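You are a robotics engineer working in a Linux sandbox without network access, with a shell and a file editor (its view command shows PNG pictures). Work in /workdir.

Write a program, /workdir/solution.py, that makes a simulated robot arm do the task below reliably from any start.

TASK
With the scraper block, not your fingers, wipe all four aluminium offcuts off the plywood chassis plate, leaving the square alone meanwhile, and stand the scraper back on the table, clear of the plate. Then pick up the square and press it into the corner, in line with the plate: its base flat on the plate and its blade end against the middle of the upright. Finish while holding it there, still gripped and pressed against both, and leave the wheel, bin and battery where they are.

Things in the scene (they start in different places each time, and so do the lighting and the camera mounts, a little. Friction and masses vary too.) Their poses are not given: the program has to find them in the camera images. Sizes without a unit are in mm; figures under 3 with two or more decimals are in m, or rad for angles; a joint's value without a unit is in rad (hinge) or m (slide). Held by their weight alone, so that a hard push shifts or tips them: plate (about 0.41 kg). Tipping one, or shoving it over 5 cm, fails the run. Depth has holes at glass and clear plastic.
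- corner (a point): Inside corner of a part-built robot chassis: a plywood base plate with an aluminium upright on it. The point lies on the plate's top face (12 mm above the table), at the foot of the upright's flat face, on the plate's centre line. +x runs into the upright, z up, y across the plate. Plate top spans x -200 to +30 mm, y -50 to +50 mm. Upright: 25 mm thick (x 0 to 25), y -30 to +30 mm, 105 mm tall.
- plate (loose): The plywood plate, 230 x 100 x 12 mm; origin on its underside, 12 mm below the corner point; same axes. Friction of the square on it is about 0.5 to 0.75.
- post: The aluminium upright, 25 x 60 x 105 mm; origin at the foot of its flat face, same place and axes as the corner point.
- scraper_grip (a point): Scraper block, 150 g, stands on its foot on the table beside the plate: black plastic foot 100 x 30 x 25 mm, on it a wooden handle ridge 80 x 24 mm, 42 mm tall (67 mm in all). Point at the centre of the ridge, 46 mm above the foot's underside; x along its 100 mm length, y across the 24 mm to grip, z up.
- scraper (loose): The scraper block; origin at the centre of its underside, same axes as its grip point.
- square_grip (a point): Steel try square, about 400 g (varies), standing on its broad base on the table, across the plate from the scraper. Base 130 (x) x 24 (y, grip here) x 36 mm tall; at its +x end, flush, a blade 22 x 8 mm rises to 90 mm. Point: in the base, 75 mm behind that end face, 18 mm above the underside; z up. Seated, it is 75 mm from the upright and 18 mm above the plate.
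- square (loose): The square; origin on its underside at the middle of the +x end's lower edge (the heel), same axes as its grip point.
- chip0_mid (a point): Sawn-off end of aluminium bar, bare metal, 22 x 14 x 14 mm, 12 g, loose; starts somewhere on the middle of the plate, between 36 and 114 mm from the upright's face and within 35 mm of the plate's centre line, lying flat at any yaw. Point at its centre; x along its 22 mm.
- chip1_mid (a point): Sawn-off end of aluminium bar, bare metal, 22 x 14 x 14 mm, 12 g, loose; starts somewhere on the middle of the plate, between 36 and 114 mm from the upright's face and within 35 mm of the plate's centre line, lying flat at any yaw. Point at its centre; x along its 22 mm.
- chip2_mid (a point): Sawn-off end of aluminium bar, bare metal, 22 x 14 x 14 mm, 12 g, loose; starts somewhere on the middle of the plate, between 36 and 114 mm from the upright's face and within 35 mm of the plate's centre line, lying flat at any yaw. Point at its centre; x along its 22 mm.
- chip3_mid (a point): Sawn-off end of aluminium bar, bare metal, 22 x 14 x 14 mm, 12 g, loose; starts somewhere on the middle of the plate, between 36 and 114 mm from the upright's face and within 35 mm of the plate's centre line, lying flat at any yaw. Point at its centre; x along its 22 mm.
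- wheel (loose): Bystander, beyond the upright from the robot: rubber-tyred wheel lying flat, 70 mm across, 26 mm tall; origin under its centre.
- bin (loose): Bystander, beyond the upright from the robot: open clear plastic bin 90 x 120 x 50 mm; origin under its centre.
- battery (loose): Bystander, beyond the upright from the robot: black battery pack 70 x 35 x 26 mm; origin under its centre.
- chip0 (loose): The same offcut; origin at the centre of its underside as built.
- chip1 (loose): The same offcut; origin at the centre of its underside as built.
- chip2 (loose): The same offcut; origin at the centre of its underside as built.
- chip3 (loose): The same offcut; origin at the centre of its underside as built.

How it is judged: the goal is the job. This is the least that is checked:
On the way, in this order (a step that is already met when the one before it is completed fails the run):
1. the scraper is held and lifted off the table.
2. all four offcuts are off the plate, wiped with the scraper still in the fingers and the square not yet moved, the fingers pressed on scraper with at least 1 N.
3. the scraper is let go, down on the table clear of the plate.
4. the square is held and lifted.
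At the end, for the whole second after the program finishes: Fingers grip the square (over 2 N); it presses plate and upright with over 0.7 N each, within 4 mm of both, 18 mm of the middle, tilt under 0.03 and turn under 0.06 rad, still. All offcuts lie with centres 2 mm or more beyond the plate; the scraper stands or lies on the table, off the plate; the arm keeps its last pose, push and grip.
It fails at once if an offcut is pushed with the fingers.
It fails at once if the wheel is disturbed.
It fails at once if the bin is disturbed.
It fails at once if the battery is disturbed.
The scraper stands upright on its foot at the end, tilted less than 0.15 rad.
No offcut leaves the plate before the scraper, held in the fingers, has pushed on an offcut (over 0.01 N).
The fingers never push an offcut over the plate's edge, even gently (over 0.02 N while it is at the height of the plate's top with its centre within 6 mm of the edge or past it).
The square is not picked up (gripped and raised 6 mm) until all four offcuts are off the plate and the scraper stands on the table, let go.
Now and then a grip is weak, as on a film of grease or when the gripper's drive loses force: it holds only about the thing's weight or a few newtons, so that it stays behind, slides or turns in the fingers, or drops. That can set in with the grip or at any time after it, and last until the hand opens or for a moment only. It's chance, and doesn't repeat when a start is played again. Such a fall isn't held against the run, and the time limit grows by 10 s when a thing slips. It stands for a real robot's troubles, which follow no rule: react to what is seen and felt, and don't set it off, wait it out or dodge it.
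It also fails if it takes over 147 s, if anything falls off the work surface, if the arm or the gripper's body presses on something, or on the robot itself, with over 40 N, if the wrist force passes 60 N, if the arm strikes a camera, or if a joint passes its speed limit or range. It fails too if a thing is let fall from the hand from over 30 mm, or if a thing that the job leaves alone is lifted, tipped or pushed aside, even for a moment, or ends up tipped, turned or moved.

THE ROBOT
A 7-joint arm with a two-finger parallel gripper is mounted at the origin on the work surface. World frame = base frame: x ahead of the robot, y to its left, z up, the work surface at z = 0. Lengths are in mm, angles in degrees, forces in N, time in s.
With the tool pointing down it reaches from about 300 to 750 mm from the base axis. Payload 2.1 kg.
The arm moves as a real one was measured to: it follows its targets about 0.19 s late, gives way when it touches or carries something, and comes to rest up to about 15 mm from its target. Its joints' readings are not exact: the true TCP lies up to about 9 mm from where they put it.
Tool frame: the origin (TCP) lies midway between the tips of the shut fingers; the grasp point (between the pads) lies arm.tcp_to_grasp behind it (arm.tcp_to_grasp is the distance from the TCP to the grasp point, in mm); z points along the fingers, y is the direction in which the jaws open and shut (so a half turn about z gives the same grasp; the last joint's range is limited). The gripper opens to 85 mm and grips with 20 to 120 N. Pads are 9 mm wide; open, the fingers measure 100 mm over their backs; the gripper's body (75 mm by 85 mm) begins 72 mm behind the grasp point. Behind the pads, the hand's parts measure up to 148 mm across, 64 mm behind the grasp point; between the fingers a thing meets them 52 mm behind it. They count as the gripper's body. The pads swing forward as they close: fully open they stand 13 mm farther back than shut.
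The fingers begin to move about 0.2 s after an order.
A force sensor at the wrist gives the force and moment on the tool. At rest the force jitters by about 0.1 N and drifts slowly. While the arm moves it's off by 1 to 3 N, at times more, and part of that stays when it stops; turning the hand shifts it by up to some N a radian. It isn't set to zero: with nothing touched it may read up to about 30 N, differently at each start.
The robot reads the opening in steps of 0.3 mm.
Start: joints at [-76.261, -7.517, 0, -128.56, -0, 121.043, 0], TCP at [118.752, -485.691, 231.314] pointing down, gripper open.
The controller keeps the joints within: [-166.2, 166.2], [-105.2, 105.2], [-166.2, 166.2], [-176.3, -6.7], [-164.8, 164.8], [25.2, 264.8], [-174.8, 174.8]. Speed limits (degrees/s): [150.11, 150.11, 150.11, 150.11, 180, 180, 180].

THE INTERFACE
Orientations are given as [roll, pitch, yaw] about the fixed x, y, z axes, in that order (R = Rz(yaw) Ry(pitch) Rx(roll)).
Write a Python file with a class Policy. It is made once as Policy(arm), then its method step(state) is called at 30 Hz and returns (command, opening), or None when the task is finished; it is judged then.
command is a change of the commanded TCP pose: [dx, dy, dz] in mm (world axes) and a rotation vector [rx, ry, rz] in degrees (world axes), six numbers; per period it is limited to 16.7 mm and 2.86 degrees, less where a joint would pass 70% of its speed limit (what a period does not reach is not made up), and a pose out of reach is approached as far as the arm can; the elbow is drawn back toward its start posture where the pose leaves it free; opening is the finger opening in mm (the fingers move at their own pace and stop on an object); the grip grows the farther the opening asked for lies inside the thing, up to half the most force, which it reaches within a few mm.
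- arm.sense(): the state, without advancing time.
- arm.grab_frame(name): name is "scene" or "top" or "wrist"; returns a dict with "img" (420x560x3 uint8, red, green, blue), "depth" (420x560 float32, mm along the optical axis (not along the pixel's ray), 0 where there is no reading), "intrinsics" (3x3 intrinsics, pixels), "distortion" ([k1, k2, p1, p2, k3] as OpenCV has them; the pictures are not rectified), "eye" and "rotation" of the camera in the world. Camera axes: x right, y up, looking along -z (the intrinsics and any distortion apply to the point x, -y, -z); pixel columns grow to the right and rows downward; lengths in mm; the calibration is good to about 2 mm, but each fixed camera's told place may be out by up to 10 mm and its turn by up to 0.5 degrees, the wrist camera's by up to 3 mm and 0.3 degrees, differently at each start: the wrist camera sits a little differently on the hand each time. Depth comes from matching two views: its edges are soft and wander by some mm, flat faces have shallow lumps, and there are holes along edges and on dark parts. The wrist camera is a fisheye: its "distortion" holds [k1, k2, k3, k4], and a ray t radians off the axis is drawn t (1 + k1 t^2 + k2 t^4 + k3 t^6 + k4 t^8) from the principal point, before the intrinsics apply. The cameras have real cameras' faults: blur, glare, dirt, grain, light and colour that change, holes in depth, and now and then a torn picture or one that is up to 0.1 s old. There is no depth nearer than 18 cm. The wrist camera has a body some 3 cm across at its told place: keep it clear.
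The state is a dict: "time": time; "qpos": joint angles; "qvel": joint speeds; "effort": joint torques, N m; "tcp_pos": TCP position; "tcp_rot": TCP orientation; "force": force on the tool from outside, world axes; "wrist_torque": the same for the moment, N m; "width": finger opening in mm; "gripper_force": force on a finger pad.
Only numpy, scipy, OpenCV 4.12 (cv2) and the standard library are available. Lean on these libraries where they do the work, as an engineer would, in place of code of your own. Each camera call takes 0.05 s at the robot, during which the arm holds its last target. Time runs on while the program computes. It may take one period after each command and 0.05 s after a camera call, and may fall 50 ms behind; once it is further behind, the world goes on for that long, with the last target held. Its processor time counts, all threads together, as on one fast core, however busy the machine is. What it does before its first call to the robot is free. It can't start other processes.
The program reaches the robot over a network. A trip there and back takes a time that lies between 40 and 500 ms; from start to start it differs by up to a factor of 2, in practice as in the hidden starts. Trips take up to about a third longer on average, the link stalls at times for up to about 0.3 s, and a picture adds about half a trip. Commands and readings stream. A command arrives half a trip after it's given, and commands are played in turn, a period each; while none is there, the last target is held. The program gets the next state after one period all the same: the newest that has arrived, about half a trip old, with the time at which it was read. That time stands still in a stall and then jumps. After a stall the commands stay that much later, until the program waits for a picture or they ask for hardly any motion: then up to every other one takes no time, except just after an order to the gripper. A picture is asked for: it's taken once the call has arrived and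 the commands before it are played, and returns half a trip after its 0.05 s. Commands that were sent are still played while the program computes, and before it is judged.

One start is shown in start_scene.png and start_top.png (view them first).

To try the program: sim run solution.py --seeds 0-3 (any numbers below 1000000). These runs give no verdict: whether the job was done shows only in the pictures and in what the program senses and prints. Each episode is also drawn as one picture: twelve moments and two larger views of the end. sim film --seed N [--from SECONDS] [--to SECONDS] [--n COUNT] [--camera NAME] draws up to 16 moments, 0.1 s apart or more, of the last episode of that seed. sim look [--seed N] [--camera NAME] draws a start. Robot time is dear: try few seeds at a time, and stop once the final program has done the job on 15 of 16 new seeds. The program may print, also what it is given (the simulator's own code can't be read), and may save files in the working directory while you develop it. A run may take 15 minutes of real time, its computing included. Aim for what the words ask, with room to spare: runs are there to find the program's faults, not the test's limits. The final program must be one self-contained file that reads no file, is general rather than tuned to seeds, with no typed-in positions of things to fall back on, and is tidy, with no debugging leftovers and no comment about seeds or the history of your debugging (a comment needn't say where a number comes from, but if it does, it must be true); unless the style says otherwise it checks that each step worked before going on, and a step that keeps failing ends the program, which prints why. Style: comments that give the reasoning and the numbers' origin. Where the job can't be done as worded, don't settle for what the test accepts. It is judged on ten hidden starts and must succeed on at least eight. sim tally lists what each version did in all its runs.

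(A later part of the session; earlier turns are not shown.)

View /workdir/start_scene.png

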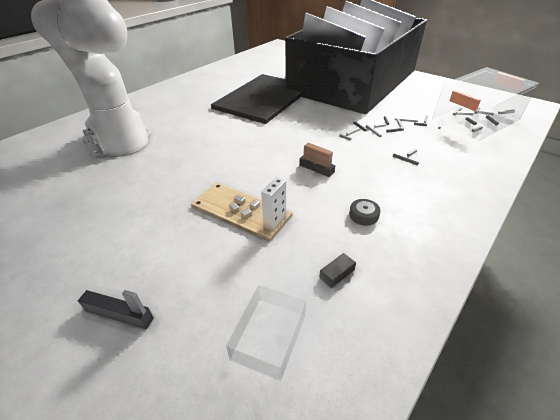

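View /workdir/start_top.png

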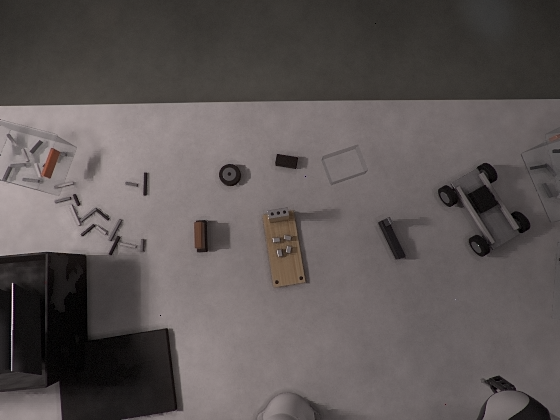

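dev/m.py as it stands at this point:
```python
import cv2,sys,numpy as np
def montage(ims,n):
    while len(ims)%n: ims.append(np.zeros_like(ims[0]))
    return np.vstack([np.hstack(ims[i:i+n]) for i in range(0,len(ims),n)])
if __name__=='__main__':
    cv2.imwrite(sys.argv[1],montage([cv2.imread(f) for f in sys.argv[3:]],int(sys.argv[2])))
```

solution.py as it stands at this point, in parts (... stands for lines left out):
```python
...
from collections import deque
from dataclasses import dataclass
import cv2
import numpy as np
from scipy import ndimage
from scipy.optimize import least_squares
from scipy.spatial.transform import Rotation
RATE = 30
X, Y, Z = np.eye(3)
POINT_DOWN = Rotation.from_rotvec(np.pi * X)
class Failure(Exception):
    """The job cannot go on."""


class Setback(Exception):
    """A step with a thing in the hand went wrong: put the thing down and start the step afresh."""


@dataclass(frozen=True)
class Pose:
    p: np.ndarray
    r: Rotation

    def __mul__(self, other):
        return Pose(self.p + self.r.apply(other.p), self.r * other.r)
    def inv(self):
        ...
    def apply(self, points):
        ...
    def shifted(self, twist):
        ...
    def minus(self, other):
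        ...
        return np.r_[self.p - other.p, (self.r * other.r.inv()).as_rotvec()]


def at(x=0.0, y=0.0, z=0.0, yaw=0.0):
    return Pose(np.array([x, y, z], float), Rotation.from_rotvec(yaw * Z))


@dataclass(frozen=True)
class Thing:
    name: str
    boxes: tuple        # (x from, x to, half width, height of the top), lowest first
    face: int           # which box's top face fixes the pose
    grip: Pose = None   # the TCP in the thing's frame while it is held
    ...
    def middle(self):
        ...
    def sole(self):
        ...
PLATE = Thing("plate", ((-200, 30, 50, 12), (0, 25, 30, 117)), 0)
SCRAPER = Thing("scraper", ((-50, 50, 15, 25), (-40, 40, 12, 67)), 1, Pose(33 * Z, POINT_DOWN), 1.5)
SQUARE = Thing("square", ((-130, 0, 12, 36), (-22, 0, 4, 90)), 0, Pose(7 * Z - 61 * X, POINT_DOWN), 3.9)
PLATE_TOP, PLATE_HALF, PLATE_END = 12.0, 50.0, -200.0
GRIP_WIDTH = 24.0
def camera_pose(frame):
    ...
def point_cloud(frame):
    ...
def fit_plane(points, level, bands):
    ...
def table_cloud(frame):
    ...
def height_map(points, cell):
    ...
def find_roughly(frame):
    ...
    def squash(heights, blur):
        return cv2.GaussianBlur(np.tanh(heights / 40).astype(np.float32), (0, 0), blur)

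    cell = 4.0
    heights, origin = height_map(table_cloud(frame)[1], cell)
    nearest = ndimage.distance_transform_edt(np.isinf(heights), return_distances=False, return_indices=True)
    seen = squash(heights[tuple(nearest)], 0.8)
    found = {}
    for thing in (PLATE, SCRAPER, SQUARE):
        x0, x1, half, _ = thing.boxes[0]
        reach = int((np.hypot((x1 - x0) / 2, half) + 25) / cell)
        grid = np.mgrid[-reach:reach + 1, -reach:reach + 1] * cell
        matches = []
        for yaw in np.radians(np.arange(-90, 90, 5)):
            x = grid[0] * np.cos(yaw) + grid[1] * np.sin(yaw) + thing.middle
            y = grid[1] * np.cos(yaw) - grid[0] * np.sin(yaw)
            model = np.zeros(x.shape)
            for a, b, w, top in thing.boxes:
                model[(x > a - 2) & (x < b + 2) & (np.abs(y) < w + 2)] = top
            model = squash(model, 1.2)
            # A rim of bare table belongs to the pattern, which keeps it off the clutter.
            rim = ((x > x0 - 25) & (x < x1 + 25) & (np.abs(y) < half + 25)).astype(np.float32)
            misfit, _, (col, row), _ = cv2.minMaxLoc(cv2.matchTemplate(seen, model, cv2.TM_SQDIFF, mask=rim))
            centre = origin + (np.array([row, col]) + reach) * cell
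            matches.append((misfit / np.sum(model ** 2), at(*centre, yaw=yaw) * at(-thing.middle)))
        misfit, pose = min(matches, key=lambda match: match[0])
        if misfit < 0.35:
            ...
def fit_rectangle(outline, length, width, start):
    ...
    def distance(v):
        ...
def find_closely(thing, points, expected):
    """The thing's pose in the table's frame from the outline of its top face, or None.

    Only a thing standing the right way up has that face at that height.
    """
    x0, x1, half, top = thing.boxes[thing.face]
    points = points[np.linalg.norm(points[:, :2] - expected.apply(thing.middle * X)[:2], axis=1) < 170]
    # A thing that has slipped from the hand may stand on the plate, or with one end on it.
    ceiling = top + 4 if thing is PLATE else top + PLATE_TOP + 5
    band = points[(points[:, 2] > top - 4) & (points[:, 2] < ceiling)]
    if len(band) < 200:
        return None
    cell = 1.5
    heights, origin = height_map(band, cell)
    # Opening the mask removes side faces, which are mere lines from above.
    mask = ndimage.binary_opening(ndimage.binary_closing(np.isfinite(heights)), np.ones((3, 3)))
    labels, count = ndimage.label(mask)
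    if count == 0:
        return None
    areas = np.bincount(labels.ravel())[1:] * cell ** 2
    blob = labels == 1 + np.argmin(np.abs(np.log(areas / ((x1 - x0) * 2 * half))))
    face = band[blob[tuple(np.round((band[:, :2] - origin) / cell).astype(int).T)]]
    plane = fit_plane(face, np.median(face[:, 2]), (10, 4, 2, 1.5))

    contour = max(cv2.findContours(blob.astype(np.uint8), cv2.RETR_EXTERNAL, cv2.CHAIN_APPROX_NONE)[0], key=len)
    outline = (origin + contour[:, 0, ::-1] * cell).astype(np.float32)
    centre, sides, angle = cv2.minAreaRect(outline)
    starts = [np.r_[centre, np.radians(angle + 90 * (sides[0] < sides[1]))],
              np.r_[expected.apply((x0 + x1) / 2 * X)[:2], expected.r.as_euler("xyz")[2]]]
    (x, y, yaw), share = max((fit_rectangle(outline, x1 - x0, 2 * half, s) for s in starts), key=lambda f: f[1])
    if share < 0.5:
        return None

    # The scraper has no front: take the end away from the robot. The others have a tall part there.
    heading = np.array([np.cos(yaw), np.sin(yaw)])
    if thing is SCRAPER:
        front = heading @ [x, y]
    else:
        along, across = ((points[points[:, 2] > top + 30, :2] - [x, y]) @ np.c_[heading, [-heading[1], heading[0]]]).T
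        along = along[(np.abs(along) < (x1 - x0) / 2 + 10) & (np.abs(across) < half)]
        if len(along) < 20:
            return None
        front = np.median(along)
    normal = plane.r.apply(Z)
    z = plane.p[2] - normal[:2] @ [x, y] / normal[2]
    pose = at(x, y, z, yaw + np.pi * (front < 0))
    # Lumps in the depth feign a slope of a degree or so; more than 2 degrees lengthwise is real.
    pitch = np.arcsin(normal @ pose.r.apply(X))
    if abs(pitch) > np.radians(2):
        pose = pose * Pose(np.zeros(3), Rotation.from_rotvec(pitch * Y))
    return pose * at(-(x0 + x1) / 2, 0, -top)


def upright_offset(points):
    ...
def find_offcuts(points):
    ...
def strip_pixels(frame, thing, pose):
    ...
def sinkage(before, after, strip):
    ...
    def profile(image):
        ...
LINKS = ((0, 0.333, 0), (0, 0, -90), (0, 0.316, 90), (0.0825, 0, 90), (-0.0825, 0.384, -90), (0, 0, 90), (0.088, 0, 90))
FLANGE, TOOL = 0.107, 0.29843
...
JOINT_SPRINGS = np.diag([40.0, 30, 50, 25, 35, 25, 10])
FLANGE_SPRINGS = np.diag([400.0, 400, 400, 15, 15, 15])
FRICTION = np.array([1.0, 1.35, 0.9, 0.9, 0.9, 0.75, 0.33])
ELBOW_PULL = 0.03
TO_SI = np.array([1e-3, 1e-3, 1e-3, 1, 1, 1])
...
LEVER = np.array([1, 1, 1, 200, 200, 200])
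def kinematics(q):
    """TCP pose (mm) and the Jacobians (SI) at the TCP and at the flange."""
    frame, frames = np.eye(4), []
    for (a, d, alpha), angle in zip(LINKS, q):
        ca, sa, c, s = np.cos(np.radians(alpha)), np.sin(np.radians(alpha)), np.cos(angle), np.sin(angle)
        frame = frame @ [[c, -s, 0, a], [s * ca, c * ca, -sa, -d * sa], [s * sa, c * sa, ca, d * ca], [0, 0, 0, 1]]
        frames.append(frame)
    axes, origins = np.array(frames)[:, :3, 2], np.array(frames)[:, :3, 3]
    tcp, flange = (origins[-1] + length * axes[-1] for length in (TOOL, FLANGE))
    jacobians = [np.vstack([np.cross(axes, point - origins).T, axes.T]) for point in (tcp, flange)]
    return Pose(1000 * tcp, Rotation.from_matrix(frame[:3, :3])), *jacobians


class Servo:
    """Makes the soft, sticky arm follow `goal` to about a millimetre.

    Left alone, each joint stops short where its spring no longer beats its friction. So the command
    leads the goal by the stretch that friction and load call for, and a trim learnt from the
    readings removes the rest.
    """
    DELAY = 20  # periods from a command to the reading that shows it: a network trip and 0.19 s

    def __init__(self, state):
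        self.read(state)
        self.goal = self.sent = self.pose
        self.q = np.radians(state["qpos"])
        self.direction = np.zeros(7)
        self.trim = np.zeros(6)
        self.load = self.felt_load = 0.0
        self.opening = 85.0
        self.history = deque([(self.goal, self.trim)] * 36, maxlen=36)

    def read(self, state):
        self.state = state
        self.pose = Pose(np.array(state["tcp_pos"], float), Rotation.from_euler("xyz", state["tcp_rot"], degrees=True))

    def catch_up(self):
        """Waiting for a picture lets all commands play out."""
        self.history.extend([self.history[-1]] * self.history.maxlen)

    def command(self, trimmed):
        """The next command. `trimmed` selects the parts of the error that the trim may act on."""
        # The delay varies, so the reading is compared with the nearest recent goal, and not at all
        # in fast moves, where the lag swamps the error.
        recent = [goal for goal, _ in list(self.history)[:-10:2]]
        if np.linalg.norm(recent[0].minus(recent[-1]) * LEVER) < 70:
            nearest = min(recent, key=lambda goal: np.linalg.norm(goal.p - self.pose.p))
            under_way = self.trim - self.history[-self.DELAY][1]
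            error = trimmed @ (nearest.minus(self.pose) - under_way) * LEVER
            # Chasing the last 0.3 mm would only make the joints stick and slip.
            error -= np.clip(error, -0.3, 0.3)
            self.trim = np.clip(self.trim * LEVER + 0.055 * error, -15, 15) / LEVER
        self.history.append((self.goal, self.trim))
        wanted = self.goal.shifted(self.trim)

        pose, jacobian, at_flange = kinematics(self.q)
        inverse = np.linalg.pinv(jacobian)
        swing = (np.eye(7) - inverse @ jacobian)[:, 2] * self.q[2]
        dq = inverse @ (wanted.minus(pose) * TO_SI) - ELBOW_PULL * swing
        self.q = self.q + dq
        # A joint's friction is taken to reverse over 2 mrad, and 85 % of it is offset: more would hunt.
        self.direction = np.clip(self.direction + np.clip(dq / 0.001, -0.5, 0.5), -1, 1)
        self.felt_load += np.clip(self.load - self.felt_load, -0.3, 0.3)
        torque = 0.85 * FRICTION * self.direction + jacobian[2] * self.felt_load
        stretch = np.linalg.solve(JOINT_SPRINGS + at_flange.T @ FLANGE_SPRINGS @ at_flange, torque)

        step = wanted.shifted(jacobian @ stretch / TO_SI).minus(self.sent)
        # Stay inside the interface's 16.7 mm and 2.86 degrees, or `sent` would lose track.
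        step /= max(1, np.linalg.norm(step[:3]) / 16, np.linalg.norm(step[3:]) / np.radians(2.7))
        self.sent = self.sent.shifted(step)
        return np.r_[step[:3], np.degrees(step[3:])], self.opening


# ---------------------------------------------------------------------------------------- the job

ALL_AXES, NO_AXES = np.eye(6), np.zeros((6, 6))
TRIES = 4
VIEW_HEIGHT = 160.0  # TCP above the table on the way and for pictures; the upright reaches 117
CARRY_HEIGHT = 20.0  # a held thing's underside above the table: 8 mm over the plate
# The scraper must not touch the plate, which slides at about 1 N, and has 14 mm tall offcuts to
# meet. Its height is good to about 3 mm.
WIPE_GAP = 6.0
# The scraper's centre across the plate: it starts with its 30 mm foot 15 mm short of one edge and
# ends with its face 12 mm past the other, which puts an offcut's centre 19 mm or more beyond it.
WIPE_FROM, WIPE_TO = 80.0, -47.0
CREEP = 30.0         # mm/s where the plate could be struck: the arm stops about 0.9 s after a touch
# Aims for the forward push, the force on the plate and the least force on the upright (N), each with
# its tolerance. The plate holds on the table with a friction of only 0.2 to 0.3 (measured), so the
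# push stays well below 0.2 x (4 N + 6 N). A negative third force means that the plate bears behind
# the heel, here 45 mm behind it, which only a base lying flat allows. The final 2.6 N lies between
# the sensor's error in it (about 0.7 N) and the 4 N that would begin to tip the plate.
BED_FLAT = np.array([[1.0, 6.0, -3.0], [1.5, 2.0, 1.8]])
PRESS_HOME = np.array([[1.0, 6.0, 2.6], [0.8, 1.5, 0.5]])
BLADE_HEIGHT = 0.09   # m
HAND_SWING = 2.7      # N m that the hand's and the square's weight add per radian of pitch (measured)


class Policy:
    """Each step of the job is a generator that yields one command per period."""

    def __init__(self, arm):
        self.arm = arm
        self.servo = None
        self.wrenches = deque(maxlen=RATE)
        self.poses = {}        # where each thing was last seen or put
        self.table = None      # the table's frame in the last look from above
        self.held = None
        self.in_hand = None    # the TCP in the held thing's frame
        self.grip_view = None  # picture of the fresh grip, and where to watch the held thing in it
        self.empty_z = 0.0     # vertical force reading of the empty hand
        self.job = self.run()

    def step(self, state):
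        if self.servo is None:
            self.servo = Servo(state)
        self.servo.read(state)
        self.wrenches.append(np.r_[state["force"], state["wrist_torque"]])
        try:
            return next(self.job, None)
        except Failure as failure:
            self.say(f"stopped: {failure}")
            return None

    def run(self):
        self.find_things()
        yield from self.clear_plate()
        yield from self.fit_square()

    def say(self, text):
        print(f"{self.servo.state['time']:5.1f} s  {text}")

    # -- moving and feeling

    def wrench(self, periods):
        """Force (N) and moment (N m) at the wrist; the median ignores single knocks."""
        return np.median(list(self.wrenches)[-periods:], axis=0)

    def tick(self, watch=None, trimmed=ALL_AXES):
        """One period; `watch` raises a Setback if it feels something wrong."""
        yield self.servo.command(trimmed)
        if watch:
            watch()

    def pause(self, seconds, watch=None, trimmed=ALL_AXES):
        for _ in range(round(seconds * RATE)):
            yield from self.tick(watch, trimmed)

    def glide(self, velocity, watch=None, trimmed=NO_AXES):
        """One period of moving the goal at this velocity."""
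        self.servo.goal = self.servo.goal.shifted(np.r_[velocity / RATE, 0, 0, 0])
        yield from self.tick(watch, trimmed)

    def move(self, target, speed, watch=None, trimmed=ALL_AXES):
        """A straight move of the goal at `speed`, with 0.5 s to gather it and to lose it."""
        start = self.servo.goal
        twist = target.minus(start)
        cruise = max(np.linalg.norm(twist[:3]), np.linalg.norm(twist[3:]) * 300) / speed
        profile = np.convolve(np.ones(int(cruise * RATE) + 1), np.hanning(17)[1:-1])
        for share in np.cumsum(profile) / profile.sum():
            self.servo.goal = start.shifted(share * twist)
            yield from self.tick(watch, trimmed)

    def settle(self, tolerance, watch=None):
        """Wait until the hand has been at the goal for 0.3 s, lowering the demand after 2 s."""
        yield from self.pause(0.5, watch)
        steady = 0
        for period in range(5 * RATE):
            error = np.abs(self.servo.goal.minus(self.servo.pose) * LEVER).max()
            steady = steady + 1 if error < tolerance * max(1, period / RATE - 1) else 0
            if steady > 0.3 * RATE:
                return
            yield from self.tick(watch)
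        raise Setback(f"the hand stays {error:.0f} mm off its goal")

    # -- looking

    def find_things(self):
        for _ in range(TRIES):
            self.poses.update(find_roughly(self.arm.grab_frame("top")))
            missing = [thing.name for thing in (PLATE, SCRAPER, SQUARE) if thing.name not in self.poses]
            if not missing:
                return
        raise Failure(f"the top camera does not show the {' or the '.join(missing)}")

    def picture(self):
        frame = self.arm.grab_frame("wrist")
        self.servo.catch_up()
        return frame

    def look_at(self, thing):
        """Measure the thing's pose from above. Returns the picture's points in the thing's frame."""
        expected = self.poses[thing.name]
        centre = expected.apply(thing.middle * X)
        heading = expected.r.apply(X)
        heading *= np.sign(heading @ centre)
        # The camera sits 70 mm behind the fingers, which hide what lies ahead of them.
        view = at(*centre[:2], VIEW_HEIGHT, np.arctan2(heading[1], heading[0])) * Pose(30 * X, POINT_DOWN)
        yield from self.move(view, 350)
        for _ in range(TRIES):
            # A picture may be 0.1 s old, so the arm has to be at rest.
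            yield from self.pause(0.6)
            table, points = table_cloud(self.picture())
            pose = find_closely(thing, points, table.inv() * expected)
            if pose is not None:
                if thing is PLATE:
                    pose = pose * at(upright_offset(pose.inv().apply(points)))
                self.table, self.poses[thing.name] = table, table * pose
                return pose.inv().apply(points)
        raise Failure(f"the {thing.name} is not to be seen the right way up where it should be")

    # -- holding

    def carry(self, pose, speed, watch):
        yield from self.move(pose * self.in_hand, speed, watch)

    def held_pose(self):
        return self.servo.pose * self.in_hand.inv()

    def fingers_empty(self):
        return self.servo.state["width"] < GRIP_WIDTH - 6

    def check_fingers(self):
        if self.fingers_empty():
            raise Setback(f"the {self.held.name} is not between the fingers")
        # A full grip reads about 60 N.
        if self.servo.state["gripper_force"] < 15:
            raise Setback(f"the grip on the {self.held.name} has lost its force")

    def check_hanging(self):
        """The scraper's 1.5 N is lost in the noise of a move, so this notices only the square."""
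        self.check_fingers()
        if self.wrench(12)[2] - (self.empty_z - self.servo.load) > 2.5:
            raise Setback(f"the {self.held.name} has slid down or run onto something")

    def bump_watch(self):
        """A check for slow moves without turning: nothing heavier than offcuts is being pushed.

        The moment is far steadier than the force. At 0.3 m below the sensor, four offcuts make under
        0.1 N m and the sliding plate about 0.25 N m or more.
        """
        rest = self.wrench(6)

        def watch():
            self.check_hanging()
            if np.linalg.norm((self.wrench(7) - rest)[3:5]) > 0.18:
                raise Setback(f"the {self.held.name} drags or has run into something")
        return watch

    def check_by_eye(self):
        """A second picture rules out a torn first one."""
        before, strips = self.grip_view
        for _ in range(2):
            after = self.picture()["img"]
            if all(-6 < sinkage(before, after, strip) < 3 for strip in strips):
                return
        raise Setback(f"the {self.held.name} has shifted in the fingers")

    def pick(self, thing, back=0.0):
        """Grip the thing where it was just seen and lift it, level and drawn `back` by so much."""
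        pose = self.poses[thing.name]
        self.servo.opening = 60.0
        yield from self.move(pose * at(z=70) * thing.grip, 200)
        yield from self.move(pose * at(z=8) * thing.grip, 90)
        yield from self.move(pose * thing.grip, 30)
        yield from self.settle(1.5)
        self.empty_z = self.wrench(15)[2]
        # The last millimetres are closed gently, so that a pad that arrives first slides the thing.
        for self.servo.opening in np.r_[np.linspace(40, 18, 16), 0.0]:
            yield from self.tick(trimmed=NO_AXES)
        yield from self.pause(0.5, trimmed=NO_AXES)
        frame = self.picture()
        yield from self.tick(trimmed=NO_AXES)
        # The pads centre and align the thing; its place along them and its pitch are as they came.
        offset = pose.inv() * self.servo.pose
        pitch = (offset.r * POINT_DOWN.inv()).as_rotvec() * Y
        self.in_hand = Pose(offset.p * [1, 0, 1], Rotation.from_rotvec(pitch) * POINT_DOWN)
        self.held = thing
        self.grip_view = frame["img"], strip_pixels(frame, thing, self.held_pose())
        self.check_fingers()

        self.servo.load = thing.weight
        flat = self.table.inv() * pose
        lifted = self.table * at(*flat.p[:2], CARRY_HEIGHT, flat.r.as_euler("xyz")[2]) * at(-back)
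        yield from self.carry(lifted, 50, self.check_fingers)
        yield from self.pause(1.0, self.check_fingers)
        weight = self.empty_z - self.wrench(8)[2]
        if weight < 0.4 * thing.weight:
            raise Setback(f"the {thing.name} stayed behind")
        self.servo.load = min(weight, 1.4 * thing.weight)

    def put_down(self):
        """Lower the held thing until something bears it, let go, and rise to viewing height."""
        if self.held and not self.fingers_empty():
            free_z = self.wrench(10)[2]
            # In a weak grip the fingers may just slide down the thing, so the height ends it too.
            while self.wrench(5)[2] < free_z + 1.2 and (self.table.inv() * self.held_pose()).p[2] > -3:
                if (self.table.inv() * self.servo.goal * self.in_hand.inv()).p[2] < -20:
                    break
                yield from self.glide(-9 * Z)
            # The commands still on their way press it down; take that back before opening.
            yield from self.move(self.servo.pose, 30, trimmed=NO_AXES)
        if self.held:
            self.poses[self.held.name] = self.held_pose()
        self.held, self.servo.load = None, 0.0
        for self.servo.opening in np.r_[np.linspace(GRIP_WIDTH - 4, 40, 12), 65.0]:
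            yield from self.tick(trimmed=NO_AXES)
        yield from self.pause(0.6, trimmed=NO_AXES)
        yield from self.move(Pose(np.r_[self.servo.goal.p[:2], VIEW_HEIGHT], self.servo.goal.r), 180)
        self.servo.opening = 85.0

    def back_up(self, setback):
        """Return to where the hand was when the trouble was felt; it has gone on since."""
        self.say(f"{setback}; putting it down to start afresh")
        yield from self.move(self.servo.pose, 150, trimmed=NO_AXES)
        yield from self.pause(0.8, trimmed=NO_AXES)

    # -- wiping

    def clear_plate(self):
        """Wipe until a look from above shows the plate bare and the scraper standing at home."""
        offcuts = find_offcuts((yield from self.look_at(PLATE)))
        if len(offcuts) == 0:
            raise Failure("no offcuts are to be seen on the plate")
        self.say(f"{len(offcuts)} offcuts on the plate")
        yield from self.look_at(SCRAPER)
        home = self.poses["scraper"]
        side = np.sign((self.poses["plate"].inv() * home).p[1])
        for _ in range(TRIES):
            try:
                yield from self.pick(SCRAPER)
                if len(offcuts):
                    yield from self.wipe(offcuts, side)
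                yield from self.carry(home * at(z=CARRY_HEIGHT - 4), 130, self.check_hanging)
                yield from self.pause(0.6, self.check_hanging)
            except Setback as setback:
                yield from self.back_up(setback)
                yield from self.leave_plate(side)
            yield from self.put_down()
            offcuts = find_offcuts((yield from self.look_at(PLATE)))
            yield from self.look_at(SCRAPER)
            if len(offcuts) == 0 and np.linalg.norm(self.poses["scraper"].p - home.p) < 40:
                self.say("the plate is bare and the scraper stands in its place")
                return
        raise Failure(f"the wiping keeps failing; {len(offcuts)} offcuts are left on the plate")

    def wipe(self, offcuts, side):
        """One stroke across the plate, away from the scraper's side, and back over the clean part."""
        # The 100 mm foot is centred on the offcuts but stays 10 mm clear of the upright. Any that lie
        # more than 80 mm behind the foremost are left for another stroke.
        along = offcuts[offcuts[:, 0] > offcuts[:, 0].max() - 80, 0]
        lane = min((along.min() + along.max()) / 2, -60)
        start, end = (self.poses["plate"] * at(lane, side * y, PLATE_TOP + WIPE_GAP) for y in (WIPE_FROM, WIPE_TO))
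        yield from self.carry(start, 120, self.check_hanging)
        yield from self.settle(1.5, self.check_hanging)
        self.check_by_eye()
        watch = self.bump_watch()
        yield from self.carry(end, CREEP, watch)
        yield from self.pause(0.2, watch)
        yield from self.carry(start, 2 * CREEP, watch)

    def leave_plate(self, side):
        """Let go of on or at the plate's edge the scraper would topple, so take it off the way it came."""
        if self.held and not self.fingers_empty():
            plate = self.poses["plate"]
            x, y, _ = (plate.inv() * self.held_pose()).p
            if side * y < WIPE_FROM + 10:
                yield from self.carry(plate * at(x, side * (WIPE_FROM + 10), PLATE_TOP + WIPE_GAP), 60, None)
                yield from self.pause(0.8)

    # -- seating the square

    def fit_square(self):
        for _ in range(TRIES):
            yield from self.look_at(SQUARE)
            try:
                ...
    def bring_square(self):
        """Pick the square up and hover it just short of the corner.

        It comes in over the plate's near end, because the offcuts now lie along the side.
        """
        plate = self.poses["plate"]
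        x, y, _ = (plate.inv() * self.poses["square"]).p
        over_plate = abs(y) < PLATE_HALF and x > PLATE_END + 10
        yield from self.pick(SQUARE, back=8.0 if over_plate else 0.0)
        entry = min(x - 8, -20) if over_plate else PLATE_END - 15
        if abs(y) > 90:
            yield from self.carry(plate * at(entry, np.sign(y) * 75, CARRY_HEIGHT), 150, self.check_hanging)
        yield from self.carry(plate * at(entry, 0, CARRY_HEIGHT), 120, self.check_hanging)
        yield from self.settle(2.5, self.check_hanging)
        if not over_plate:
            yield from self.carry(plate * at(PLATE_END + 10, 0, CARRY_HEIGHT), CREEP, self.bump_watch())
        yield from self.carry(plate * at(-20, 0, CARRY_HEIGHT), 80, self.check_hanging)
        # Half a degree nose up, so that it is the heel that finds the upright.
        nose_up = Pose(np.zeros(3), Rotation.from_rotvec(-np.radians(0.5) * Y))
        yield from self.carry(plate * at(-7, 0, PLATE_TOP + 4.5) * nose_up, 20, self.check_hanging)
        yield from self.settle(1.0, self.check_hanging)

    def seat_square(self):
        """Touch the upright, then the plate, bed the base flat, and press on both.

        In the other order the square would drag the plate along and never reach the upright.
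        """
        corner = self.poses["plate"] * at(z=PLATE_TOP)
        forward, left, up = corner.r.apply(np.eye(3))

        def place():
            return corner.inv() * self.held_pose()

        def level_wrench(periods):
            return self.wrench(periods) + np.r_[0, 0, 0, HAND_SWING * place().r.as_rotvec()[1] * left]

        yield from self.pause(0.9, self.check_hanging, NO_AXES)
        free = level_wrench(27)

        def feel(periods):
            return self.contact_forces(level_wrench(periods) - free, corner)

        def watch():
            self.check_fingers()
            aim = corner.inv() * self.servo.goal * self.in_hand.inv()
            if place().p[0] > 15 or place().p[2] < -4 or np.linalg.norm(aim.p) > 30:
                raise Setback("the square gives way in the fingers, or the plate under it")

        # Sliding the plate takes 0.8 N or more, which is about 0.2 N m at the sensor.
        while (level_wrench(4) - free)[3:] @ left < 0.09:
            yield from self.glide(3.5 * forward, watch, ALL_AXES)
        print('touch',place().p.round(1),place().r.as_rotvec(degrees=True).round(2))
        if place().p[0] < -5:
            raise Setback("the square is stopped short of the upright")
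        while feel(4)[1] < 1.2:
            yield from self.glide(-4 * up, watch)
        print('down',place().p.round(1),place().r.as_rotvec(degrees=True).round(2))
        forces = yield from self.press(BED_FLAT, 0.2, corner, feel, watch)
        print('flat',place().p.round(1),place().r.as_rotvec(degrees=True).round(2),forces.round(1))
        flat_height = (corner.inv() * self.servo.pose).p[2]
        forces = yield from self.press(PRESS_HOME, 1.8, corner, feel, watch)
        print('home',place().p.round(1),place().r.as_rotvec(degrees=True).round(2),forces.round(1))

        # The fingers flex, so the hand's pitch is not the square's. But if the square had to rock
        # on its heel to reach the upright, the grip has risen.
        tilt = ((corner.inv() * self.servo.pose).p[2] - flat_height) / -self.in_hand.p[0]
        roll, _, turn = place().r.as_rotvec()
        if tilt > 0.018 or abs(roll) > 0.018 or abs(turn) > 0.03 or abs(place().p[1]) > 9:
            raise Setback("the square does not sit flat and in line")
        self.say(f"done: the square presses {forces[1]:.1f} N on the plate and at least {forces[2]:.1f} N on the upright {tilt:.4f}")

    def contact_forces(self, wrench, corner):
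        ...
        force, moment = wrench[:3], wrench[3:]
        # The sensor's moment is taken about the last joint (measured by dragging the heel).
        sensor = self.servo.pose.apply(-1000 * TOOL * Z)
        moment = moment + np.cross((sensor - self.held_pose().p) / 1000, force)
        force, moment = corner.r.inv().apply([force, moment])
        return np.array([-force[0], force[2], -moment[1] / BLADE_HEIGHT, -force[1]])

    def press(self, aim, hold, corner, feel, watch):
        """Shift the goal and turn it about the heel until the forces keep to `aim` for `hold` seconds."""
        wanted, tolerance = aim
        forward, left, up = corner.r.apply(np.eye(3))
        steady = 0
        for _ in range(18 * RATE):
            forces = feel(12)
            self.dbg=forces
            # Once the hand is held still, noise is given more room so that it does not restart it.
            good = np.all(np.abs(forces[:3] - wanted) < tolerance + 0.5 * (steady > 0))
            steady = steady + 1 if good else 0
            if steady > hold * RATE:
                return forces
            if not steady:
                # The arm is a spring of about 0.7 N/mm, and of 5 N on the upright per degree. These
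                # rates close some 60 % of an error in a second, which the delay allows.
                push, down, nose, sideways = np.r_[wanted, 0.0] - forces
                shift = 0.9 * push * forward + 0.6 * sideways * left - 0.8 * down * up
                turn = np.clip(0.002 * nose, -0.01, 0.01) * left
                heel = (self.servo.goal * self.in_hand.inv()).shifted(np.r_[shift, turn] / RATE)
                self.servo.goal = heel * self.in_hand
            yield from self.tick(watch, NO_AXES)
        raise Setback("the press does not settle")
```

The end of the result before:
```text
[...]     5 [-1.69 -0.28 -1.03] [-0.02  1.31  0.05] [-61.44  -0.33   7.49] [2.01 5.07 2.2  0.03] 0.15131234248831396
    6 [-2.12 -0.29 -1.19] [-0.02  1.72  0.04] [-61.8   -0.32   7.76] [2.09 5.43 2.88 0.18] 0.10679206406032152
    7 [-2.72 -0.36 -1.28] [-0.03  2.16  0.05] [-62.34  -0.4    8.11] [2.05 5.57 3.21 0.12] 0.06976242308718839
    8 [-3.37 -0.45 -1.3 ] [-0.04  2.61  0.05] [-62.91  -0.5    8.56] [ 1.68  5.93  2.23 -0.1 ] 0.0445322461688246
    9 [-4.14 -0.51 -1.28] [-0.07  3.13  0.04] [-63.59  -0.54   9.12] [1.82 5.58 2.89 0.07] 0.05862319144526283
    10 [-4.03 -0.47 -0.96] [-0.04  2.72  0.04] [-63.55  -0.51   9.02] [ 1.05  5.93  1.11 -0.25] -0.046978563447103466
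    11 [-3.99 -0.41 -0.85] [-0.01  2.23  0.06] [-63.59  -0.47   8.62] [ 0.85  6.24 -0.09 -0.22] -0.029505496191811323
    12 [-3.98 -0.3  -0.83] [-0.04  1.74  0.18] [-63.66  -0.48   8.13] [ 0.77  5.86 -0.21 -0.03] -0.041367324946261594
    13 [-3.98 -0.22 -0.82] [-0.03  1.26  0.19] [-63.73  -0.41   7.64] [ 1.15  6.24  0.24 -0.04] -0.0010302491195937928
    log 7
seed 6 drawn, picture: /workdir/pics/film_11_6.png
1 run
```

```bash
cd /workdir; python3 - <<'E'
s=open('solution.py').read()
def rep(a,b):
    global s
    assert s.count(a)==1,a
    s=s.replace(a,b)
def span(a,b,new):
    global s
    i=s.index(a);j=s.index(b,i) if b else len(s);s=s[:i]+new+s[j:]
rep("PRESS_HOME = np.array([[1.0, 6.0, 2.6], [0.8, 1.5, 0.5]])","PRESS_HOME = np.array([[1.2, 6.0, 2.8], [0.9, 1.5, 0.6]])")
span("        forces = yield from self.press(BED_FLAT","        roll, _, turn =",'''        forces, _ = yield from self.press(BED_FLAT, 0.0, corner, feel, watch)
        print('flat',place().p.round(1),place().r.as_rotvec(degrees=True).round(2),forces.round(1))
        forces, tilt = yield from self.press(PRESS_HOME, 1.9, corner, feel, watch)
        print('home',place().p.round(1),place().r.as_rotvec(degrees=True).round(2),forces.round(1))
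''')
span("    def press(self",None,'''    def press(self, aim, hold, corner, feel, watch):
        """Shift the goal and turn it about the heel until the forces meet `aim` and, with the goal
        at rest for `hold` seconds, still do. Returns them, and how far the square has tilted meanwhile.
        """
        forward, left, up = corner.r.apply(np.eye(3))
        deadline = self.servo.state["time"] + 20
        lowest = np.inf

        def assess(periods):
            # The pads flex by over a degree, so the hand's pitch is not the square's. But if the square
            # rocks on its heel, the grip rises.
            nonlocal lowest
            height = self.servo.pose.p @ up
            lowest = min(lowest, height)
            tilt = (height - lowest) / -self.in_hand.p[0]
            # It rocks once the heel's friction is used up; turning on would add tilt but no force.
            wanted = aim[0] - [0, 0, np.interp(tilt, [0.002, 0.007], [0, 0.8])]
            forces = feel(periods)
            self.dbg=forces
            return forces, tilt, np.r_[wanted, 0.0] - forces

        while self.servo.state["time"] < deadline:
            forces, tilt, errors = assess(12)
            if np.all(np.abs(errors[:3]) < aim[1]):
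                yield from self.pause(hold, watch, NO_AXES)
                forces, tilt, errors = assess(RATE if hold else 12)
                if np.all(np.abs(errors[:3]) < aim[1] + 0.25):
                    return forces, tilt
            # The arm is a spring of about 0.7 N/mm, and of 4 N on the upright per degree. These rates
            # close about half of an error in a second, which the delay allows.
            push, down, nose, sideways = errors
            shift = 0.9 * push * forward + 0.6 * sideways * left - 0.8 * down * up
            turn = np.clip(0.0022 * nose, -0.01, 0.01) * left
            heel = (self.servo.goal * self.in_hand.inv()).shifted(np.r_[shift, turn] / RATE)
            self.servo.goal = heel * self.in_hand
            yield from self.tick(watch, NO_AXES)
        raise Setback("the press does not settle")
''')
open('solution.py','w').write(s)
E
cat > dev/marg.py <<'E'
import pickle,sys,numpy as np
sys.path.insert(0,'/workdir')
from solution import *
np.set_printoptions(precision=2,suppress=True,linewidth=170)
for r in sys.argv[1:]:
    log,fr=pickle.load(open(f'/workdir/data/r_{r}.pkl','rb'));g=lambda k:np.array([l[k] for l in log]);t=g('time');W=np.c_[g('force'),g('wrist_torque')];tag=g('tag');gf=g('gripper_force');w=g('width')
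    med=lambda i,n:np.median(W[i-n+1:i+1],0)
    held=gf>30;starts=np.nonzero(held[1:]&~held[:-1])[0];out=f'{r}:'
    for s in starts:
        e=s+1+np.argmin(np.r_[held[s+1:],False]);c=s
        while g('op')[c]<59:c-=1
        ez=med(c,15)[2];k=s+95
        if e<k+5:continue
        wt=ez-med(k,8)[2]
        idx=[i for i in range(k,e) if 'carry' in tag[i] or 'settle' in tag[i]]
        sup=np.array([med(i,12)[2]-ez+wt for i in idx])
        out+=f' | wt {wt:.2f} sup {sup.min():.2f}..{sup.max():.2f} w{w[s+20]:.1f}'
    ii=[i for i in range(1,len(t)) if tag[i]=='wipe/carry' and tag[i-1]=='wipe/settle']
    for i in ii:
        j=i
        while tag[j].startswith('wipe'):j+=1
        rest=med(i,6);b=[np.linalg.norm((med(k,7)-rest)[3:5]) for k in range(i,j)]
        ze=(g('tcp_pos')-g('gp'))[i:j,2]
        out+=f' | bump {max(b):.3f}@{t[i+np.argmax(b)]-t[i]:.1f} zerr {ze.min():.1f}..{ze.max():.1f}'
    P=find_roughly(fr[0][2]);pl=P['plate']
    out+=f"\n     plate {pl.p[:2]} {pl.r.as_rotvec(degrees=True)[2]:.0f} scr {(pl.inv()*P['scraper']).p[:2]} sq {(pl.inv()*P['square']).p[:2]} minr {np.hypot(*g('tcp_pos')[:,:2].T).min():.0f} q4 {g('qpos')[:,3].min():.0f}"
    print(out)
E
python3 dev/marg.py 2 3 4 5 6 7
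```

```text
2: | wt 1.52 sup -0.55..0.51 w22.0 | wt 4.62 sup -0.28..0.88 w21.7 | bump 0.050@6.8 zerr -1.1..0.6
     plate [598.47 -36.32] 5 scr [ -97.6 -235.8] sq [  1.02 332.1 ] minr 318 q4 -171
3: | wt 1.71 sup -0.57..0.37 w22.4 | wt 3.33 sup -1.51..-0.36 w21.7 | bump 0.058@3.7 zerr -1.6..1.2
     plate [680.91  -2.9 ] -20 scr [  -1.19 -288.75] sq [-251.43  226.51] minr 420 q4 -153
4: | wt 1.52 sup -0.73..0.29 w22.0 | wt 5.00 sup -0.36..0.82 w21.7 | bump 0.043@4.1 zerr -1.3..1.3
     plate [653.73  47.09] -10 scr [-223.07  207.17] sq [ -46.36 -386.64] minr 362 q4 -164
5: | wt 1.62 sup -0.76..0.53 w22.0 | wt 4.86 sup -0.29..1.25 w21.7 | bump 0.044@6.8 zerr -0.3..1.5
     plate [642.68 -21.71] -5 scr [-119.81  306.13] sq [ -40.52 -313.32] minr 361 q4 -164
6: | wt 1.50 sup -1.06..1.26 w22.0 | wt 4.55 sup -0.41..2.33 w21.7 | wt 4.78 sup -0.05..0.15 w21.7 | bump 0.050@6.9 zerr -1.6..0.7
     plate [669.5   34.88] -10 scr [ -37.55 -361.25] sq [-171.4   253.38] minr 396 q4 -157
7: | wt 1.50 sup -0.81..0.46 w22.0 | wt 4.80 sup -0.30..1.30 w21.7 | bump 0.049@6.8 zerr -0.4..1.4
     plate [642.68 -21.71] -5 scr [-119.81  306.13] sq [ -40.52 -313.32] minr 361 q4 -164
```

```bash
cd /workdir; python3 - <<'E'
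s=open('solution.py').read()
def rep(a,b):
    global s
    assert s.count(a)==1,a
    s=s.replace(a,b)
def span(a,b,new):
    global s
    i=s.index(a);j=s.index(b,i) if b else len(s);s=s[:i]+new+s[j:]
rep("if self.wrench(12)[2] - (self.empty_z - self.servo.load) > 2.5:","if self.wrench(18)[2] - (self.empty_z - self.servo.load) > max(2.4, 0.7 * self.servo.load):")
rep('''        along, across = ((points[points[:, 2] > top + 30, :2] - [x, y]) @ np.c_[heading, [-heading[1], heading[0]]]).T
''','''        tall = points[points[:, 2] > thing.boxes[1][3] - 25, :2] - [x, y]
        along, across = tall @ heading, tall @ [-heading[1], heading[0]]
''')
span('''        if not over_plate:
            yield''','''    def seat_square''','''        watch = self.bump_watch()
        yield from self.carry(plate * at(-20, 0, CARRY_HEIGHT), CREEP, watch)
        # Half a degree nose up, so that it is the heel that finds the upright.
        nose_up = Pose(np.zeros(3), Rotation.from_rotvec(-np.radians(0.5) * Y))
        yield from self.carry(plate * at(-8, 0, PLATE_TOP + 4.5) * nose_up, 20, watch)
        yield from self.settle(1.2, watch)

''')
span('''    def leave_plate''','''    # -- seating''','''    def avoid_edges(self, side):
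        """Released at the plate's edge the scraper would topple: move it well on or well off."""
        if self.held and not self.fingers_empty():
            plate = self.poses["plate"]
            x, y, _ = (plate.inv() * self.held_pose()).p
            safe = side * (max(side * y, WIPE_FROM + 10) if side * y > 30 else max(side * y, -25))
            if safe != y:
                yield from self.carry(plate * at(x, safe, PLATE_TOP + WIPE_GAP), 50, None)
                yield from self.pause(0.8)

''')
rep("self.leave_plate(side)","self.avoid_edges(side)")
rep('''            offcuts = find_offcuts((yield from self.look_at(PLATE)))
            yield from self.look_at(SCRAPER)
            if len(offcuts) == 0 and''','''            seen = find_offcuts((yield from self.look_at(PLATE)))
            yield from self.look_at(SCRAPER)
            # A scraper standing on the plate hides offcuts, so then the whole stroke is made again.
            if side * (self.poses["plate"].inv() * self.poses["scraper"]).p[1] > PLATE_HALF:
                offcuts = seen
            if len(offcuts) == 0 and''')
open('solution.py','w').write(s)
E
cat > dev/cap1.py <<'E'
import pickle,os,numpy as np
class Policy:
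    def __init__(s,arm): s.arm=arm
    def step(s,st):
        f=s.arm.grab_frame('top');pickle.dump(f,open(f'/workdir/data/top_{int(np.sum(f["eye"])*1e4)}.pkl','wb'))
E
sim run dev/cap1.py --seeds 100-129 | tail -2
python3 - <<'E'
import pickle,glob,sys,re
src=open('solution.py').read().replace("        if misfit < 0.35:","        print(f'{misfit:.2f}',end=' ')\n        if misfit < 0.35:")
exec(src.replace("@dataclass(frozen=True)","@dataclass"))
sys.path.insert(0,'dev');from m import montage
np.set_printoptions(precision=0,suppress=True)
ims=[]
for fn in sorted(glob.glob('data/top_*')):
    f=pickle.load(open(fn,'rb'));P=find_roughly(f);pl=P['plate'];im=f['img'][...,::-1].copy()
    print(pl.p[:2],round(pl.r.as_rotvec(degrees=True)[2]),'r',round(np.hypot(*pl.apply([-276,0,0])[:2])),[(k,(pl.inv()*P[k]).p[:2],round((pl.inv()*P[k]).r.as_rotvec(degrees=True)[2])) for k in P if k!='plate'])
    for th,c in zip((PLATE,SCRAPER,SQUARE),((0,255,0),(0,0,255),(255,0,0))):
        L=(camera_pose(f).inv()*P[th.name]).apply(th.sole[[0,1,3,2]]+[0,0,th.boxes[0][3]])*[1,-1,-1]
        uv=cv2.projectPoints(L,np.zeros(3),np.zeros(3),f['intrinsics'],f['distortion'])[0]
        cv2.polylines(im,[uv.round().astype('i4')],1,c)
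    ims.append(im[130:320,130:450])
cv2.imwrite('pics/m.png',montage(ims,5))
E
```

View /workdir/pics/m.png

```text
  peaks (forces smoothed over 0.04 s; joint_speed as a share of its limit): {'wrist_N': 0.05, 'joint_speed': 0.0}
30 run
0.25 0.08 0.14 [662.  16.] 10 r 391 [('scraper', array([-46., 265.]), -5), ('square', array([-174., -296.]), -20)]
0.23 0.12 0.15 [687. -15.] 5 r 414 [('scraper', array([-96., 334.]), -5), ('square', array([-140., -289.]), -20)]
0.21 0.09 0.09 [602.  48.] -20 r 371 [('scraper', array([  56., -353.]), 20), ('square', array([-180.,  175.]), 35)]
0.26 0.10 0.11 [691. -65.] -5 r 418 [('scraper', array([-236.,  304.]), 5), ('square', array([-138., -277.]), -20)]
0.18 0.13 0.15 [654. -12.] 10 r 387 [('scraper', array([-150., -253.]), -25), ('square', array([-38., 334.]), -20)]
0.30 0.18 0.18 [675.  72.] 0 r 405 [('scraper', array([-145.,  224.]), -5), ('square', array([ -73., -359.]), -10)]
0.28 0.19 0.13 [647. -32.] 5 r 376 [('scraper', array([-100.,  335.]), 5), ('square', array([ -97., -284.]), -5)]
0.20 0.09 0.16 [620. -17.] 15 r 364 [('scraper', array([-153., -268.]), -40), ('square', array([-38., 342.]), -20)]
0.22 0.19 0.16 [671.   2.] -15 r 411 [('scraper', array([-180.,  260.]), 5), ('square', array([  19., -294.]), 5)]
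0.25 0.12 0.11 [688.  37.] -15 r 435 [('scraper', array([-179.,  244.]), 15), ('square', array([ -20., -381.]), -15)]
0.20 0.14 0.12 [674.  10.] -5 r 400 [('scraper', array([-185.,  276.]), 30), ('square', array([-114., -327.]), 20)]
0.18 0.06 0.09 [658. -56.] 5 r 392 [('scraper', array([-121., -226.]), -35), ('square', array([-141.,  341.]), -20)]
0.30 0.11 0.14 [673.   0.] 0 r 397 [('scraper', array([-177.,  300.]), 15), ('square', array([ -94., -283.]), 15)]
0.20 0.15 0.17 [662.  26.] -15 r 407 [('scraper', array([  -2., -355.]), 15), ('square', array([-162.,  237.]), -10)]
0.20 0.09 0.17 [615.  18.] -5 r 342 [('scraper', array([  29., -335.]), -15), ('square', array([-77., 284.]), -15)]
0.21 0.08 0.09 [690.  36.] 10 r 418 [('scraper', array([-124., -338.]), -20), ('square', array([-118.,  275.]), -20)]
0.25 0.08 0.14 [666. -41.] -10 r 394 [('scraper', array([-230.,  316.]), 25), ('square', array([ -51., -276.]), 30)]
0.26 0.08 0.24 [669.  -1.] -10 r 400 [('scraper', array([ -73., -343.]), 10), ('square', array([-199.,  236.]), 10)]
0.26 0.07 0.14 [642.  29.] -5 r 370 [('scraper', array([-92., 220.]), 30), ('square', array([ -40., -378.]), 15)]
0.17 0.17 0.08 [603. -40.] 5 r 334 [('scraper', array([ -17., -275.]), 5), ('square', array([-66., 320.]), 10)]
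0.28 0.12 0.13 [685.  53.] -10 r 426 [('scraper', array([-186.,  202.]), 20), ('square', array([ -15., -343.]), -10)]
0.17 0.15 0.20 [589.  54.] 20 r 332 [('scraper', array([  3., 253.]), 5), ('square', array([-147., -303.]), 0)]
0.15 0.12 0.12 [597.  57.] 20 r 340 [('scraper', array([-39., 243.]), 5), ('square', array([-126., -322.]), -10)]
0.15 0.20 0.11 [596. -30.] 15 r 345 [('scraper', array([-161., -220.]), -40), ('square', array([-127., -239.]), -35)]
0.23 0.13 0.10 [670. -47.] -10 r 398 [('scraper', array([ -71., -286.]), 20), ('square', array([-228.,  285.]), 15)]
0.25 0.19 0.18 [679. -63.] 5 r 413 [('scraper', array([-168., -258.]), -5), ('square', array([-75., 360.]), -20)]
0.30 0.07 0.21 [674. -35.] -5 r 399 [('scraper', array([-229.,  313.]), 15), ('square', array([ -52., -291.]), 15)]
0.15 0.07 0.30 [620. -33.] 15 r 368 [('scraper', array([-137., -239.]), 15), ('square', array([ 41., 345.]), -20)]
0.20 0.12 0.14 [606. -52.] 5 r 340 [('scraper', array([ -32., -262.]), -25), ('square', array([  4., 362.]), -5)]
0.19 0.18 0.07 [654.  -3.] -5 r 380 [('scraper', array([-176.,  257.]), -10), ('square', array([ -18., -276.]), 30)]
```

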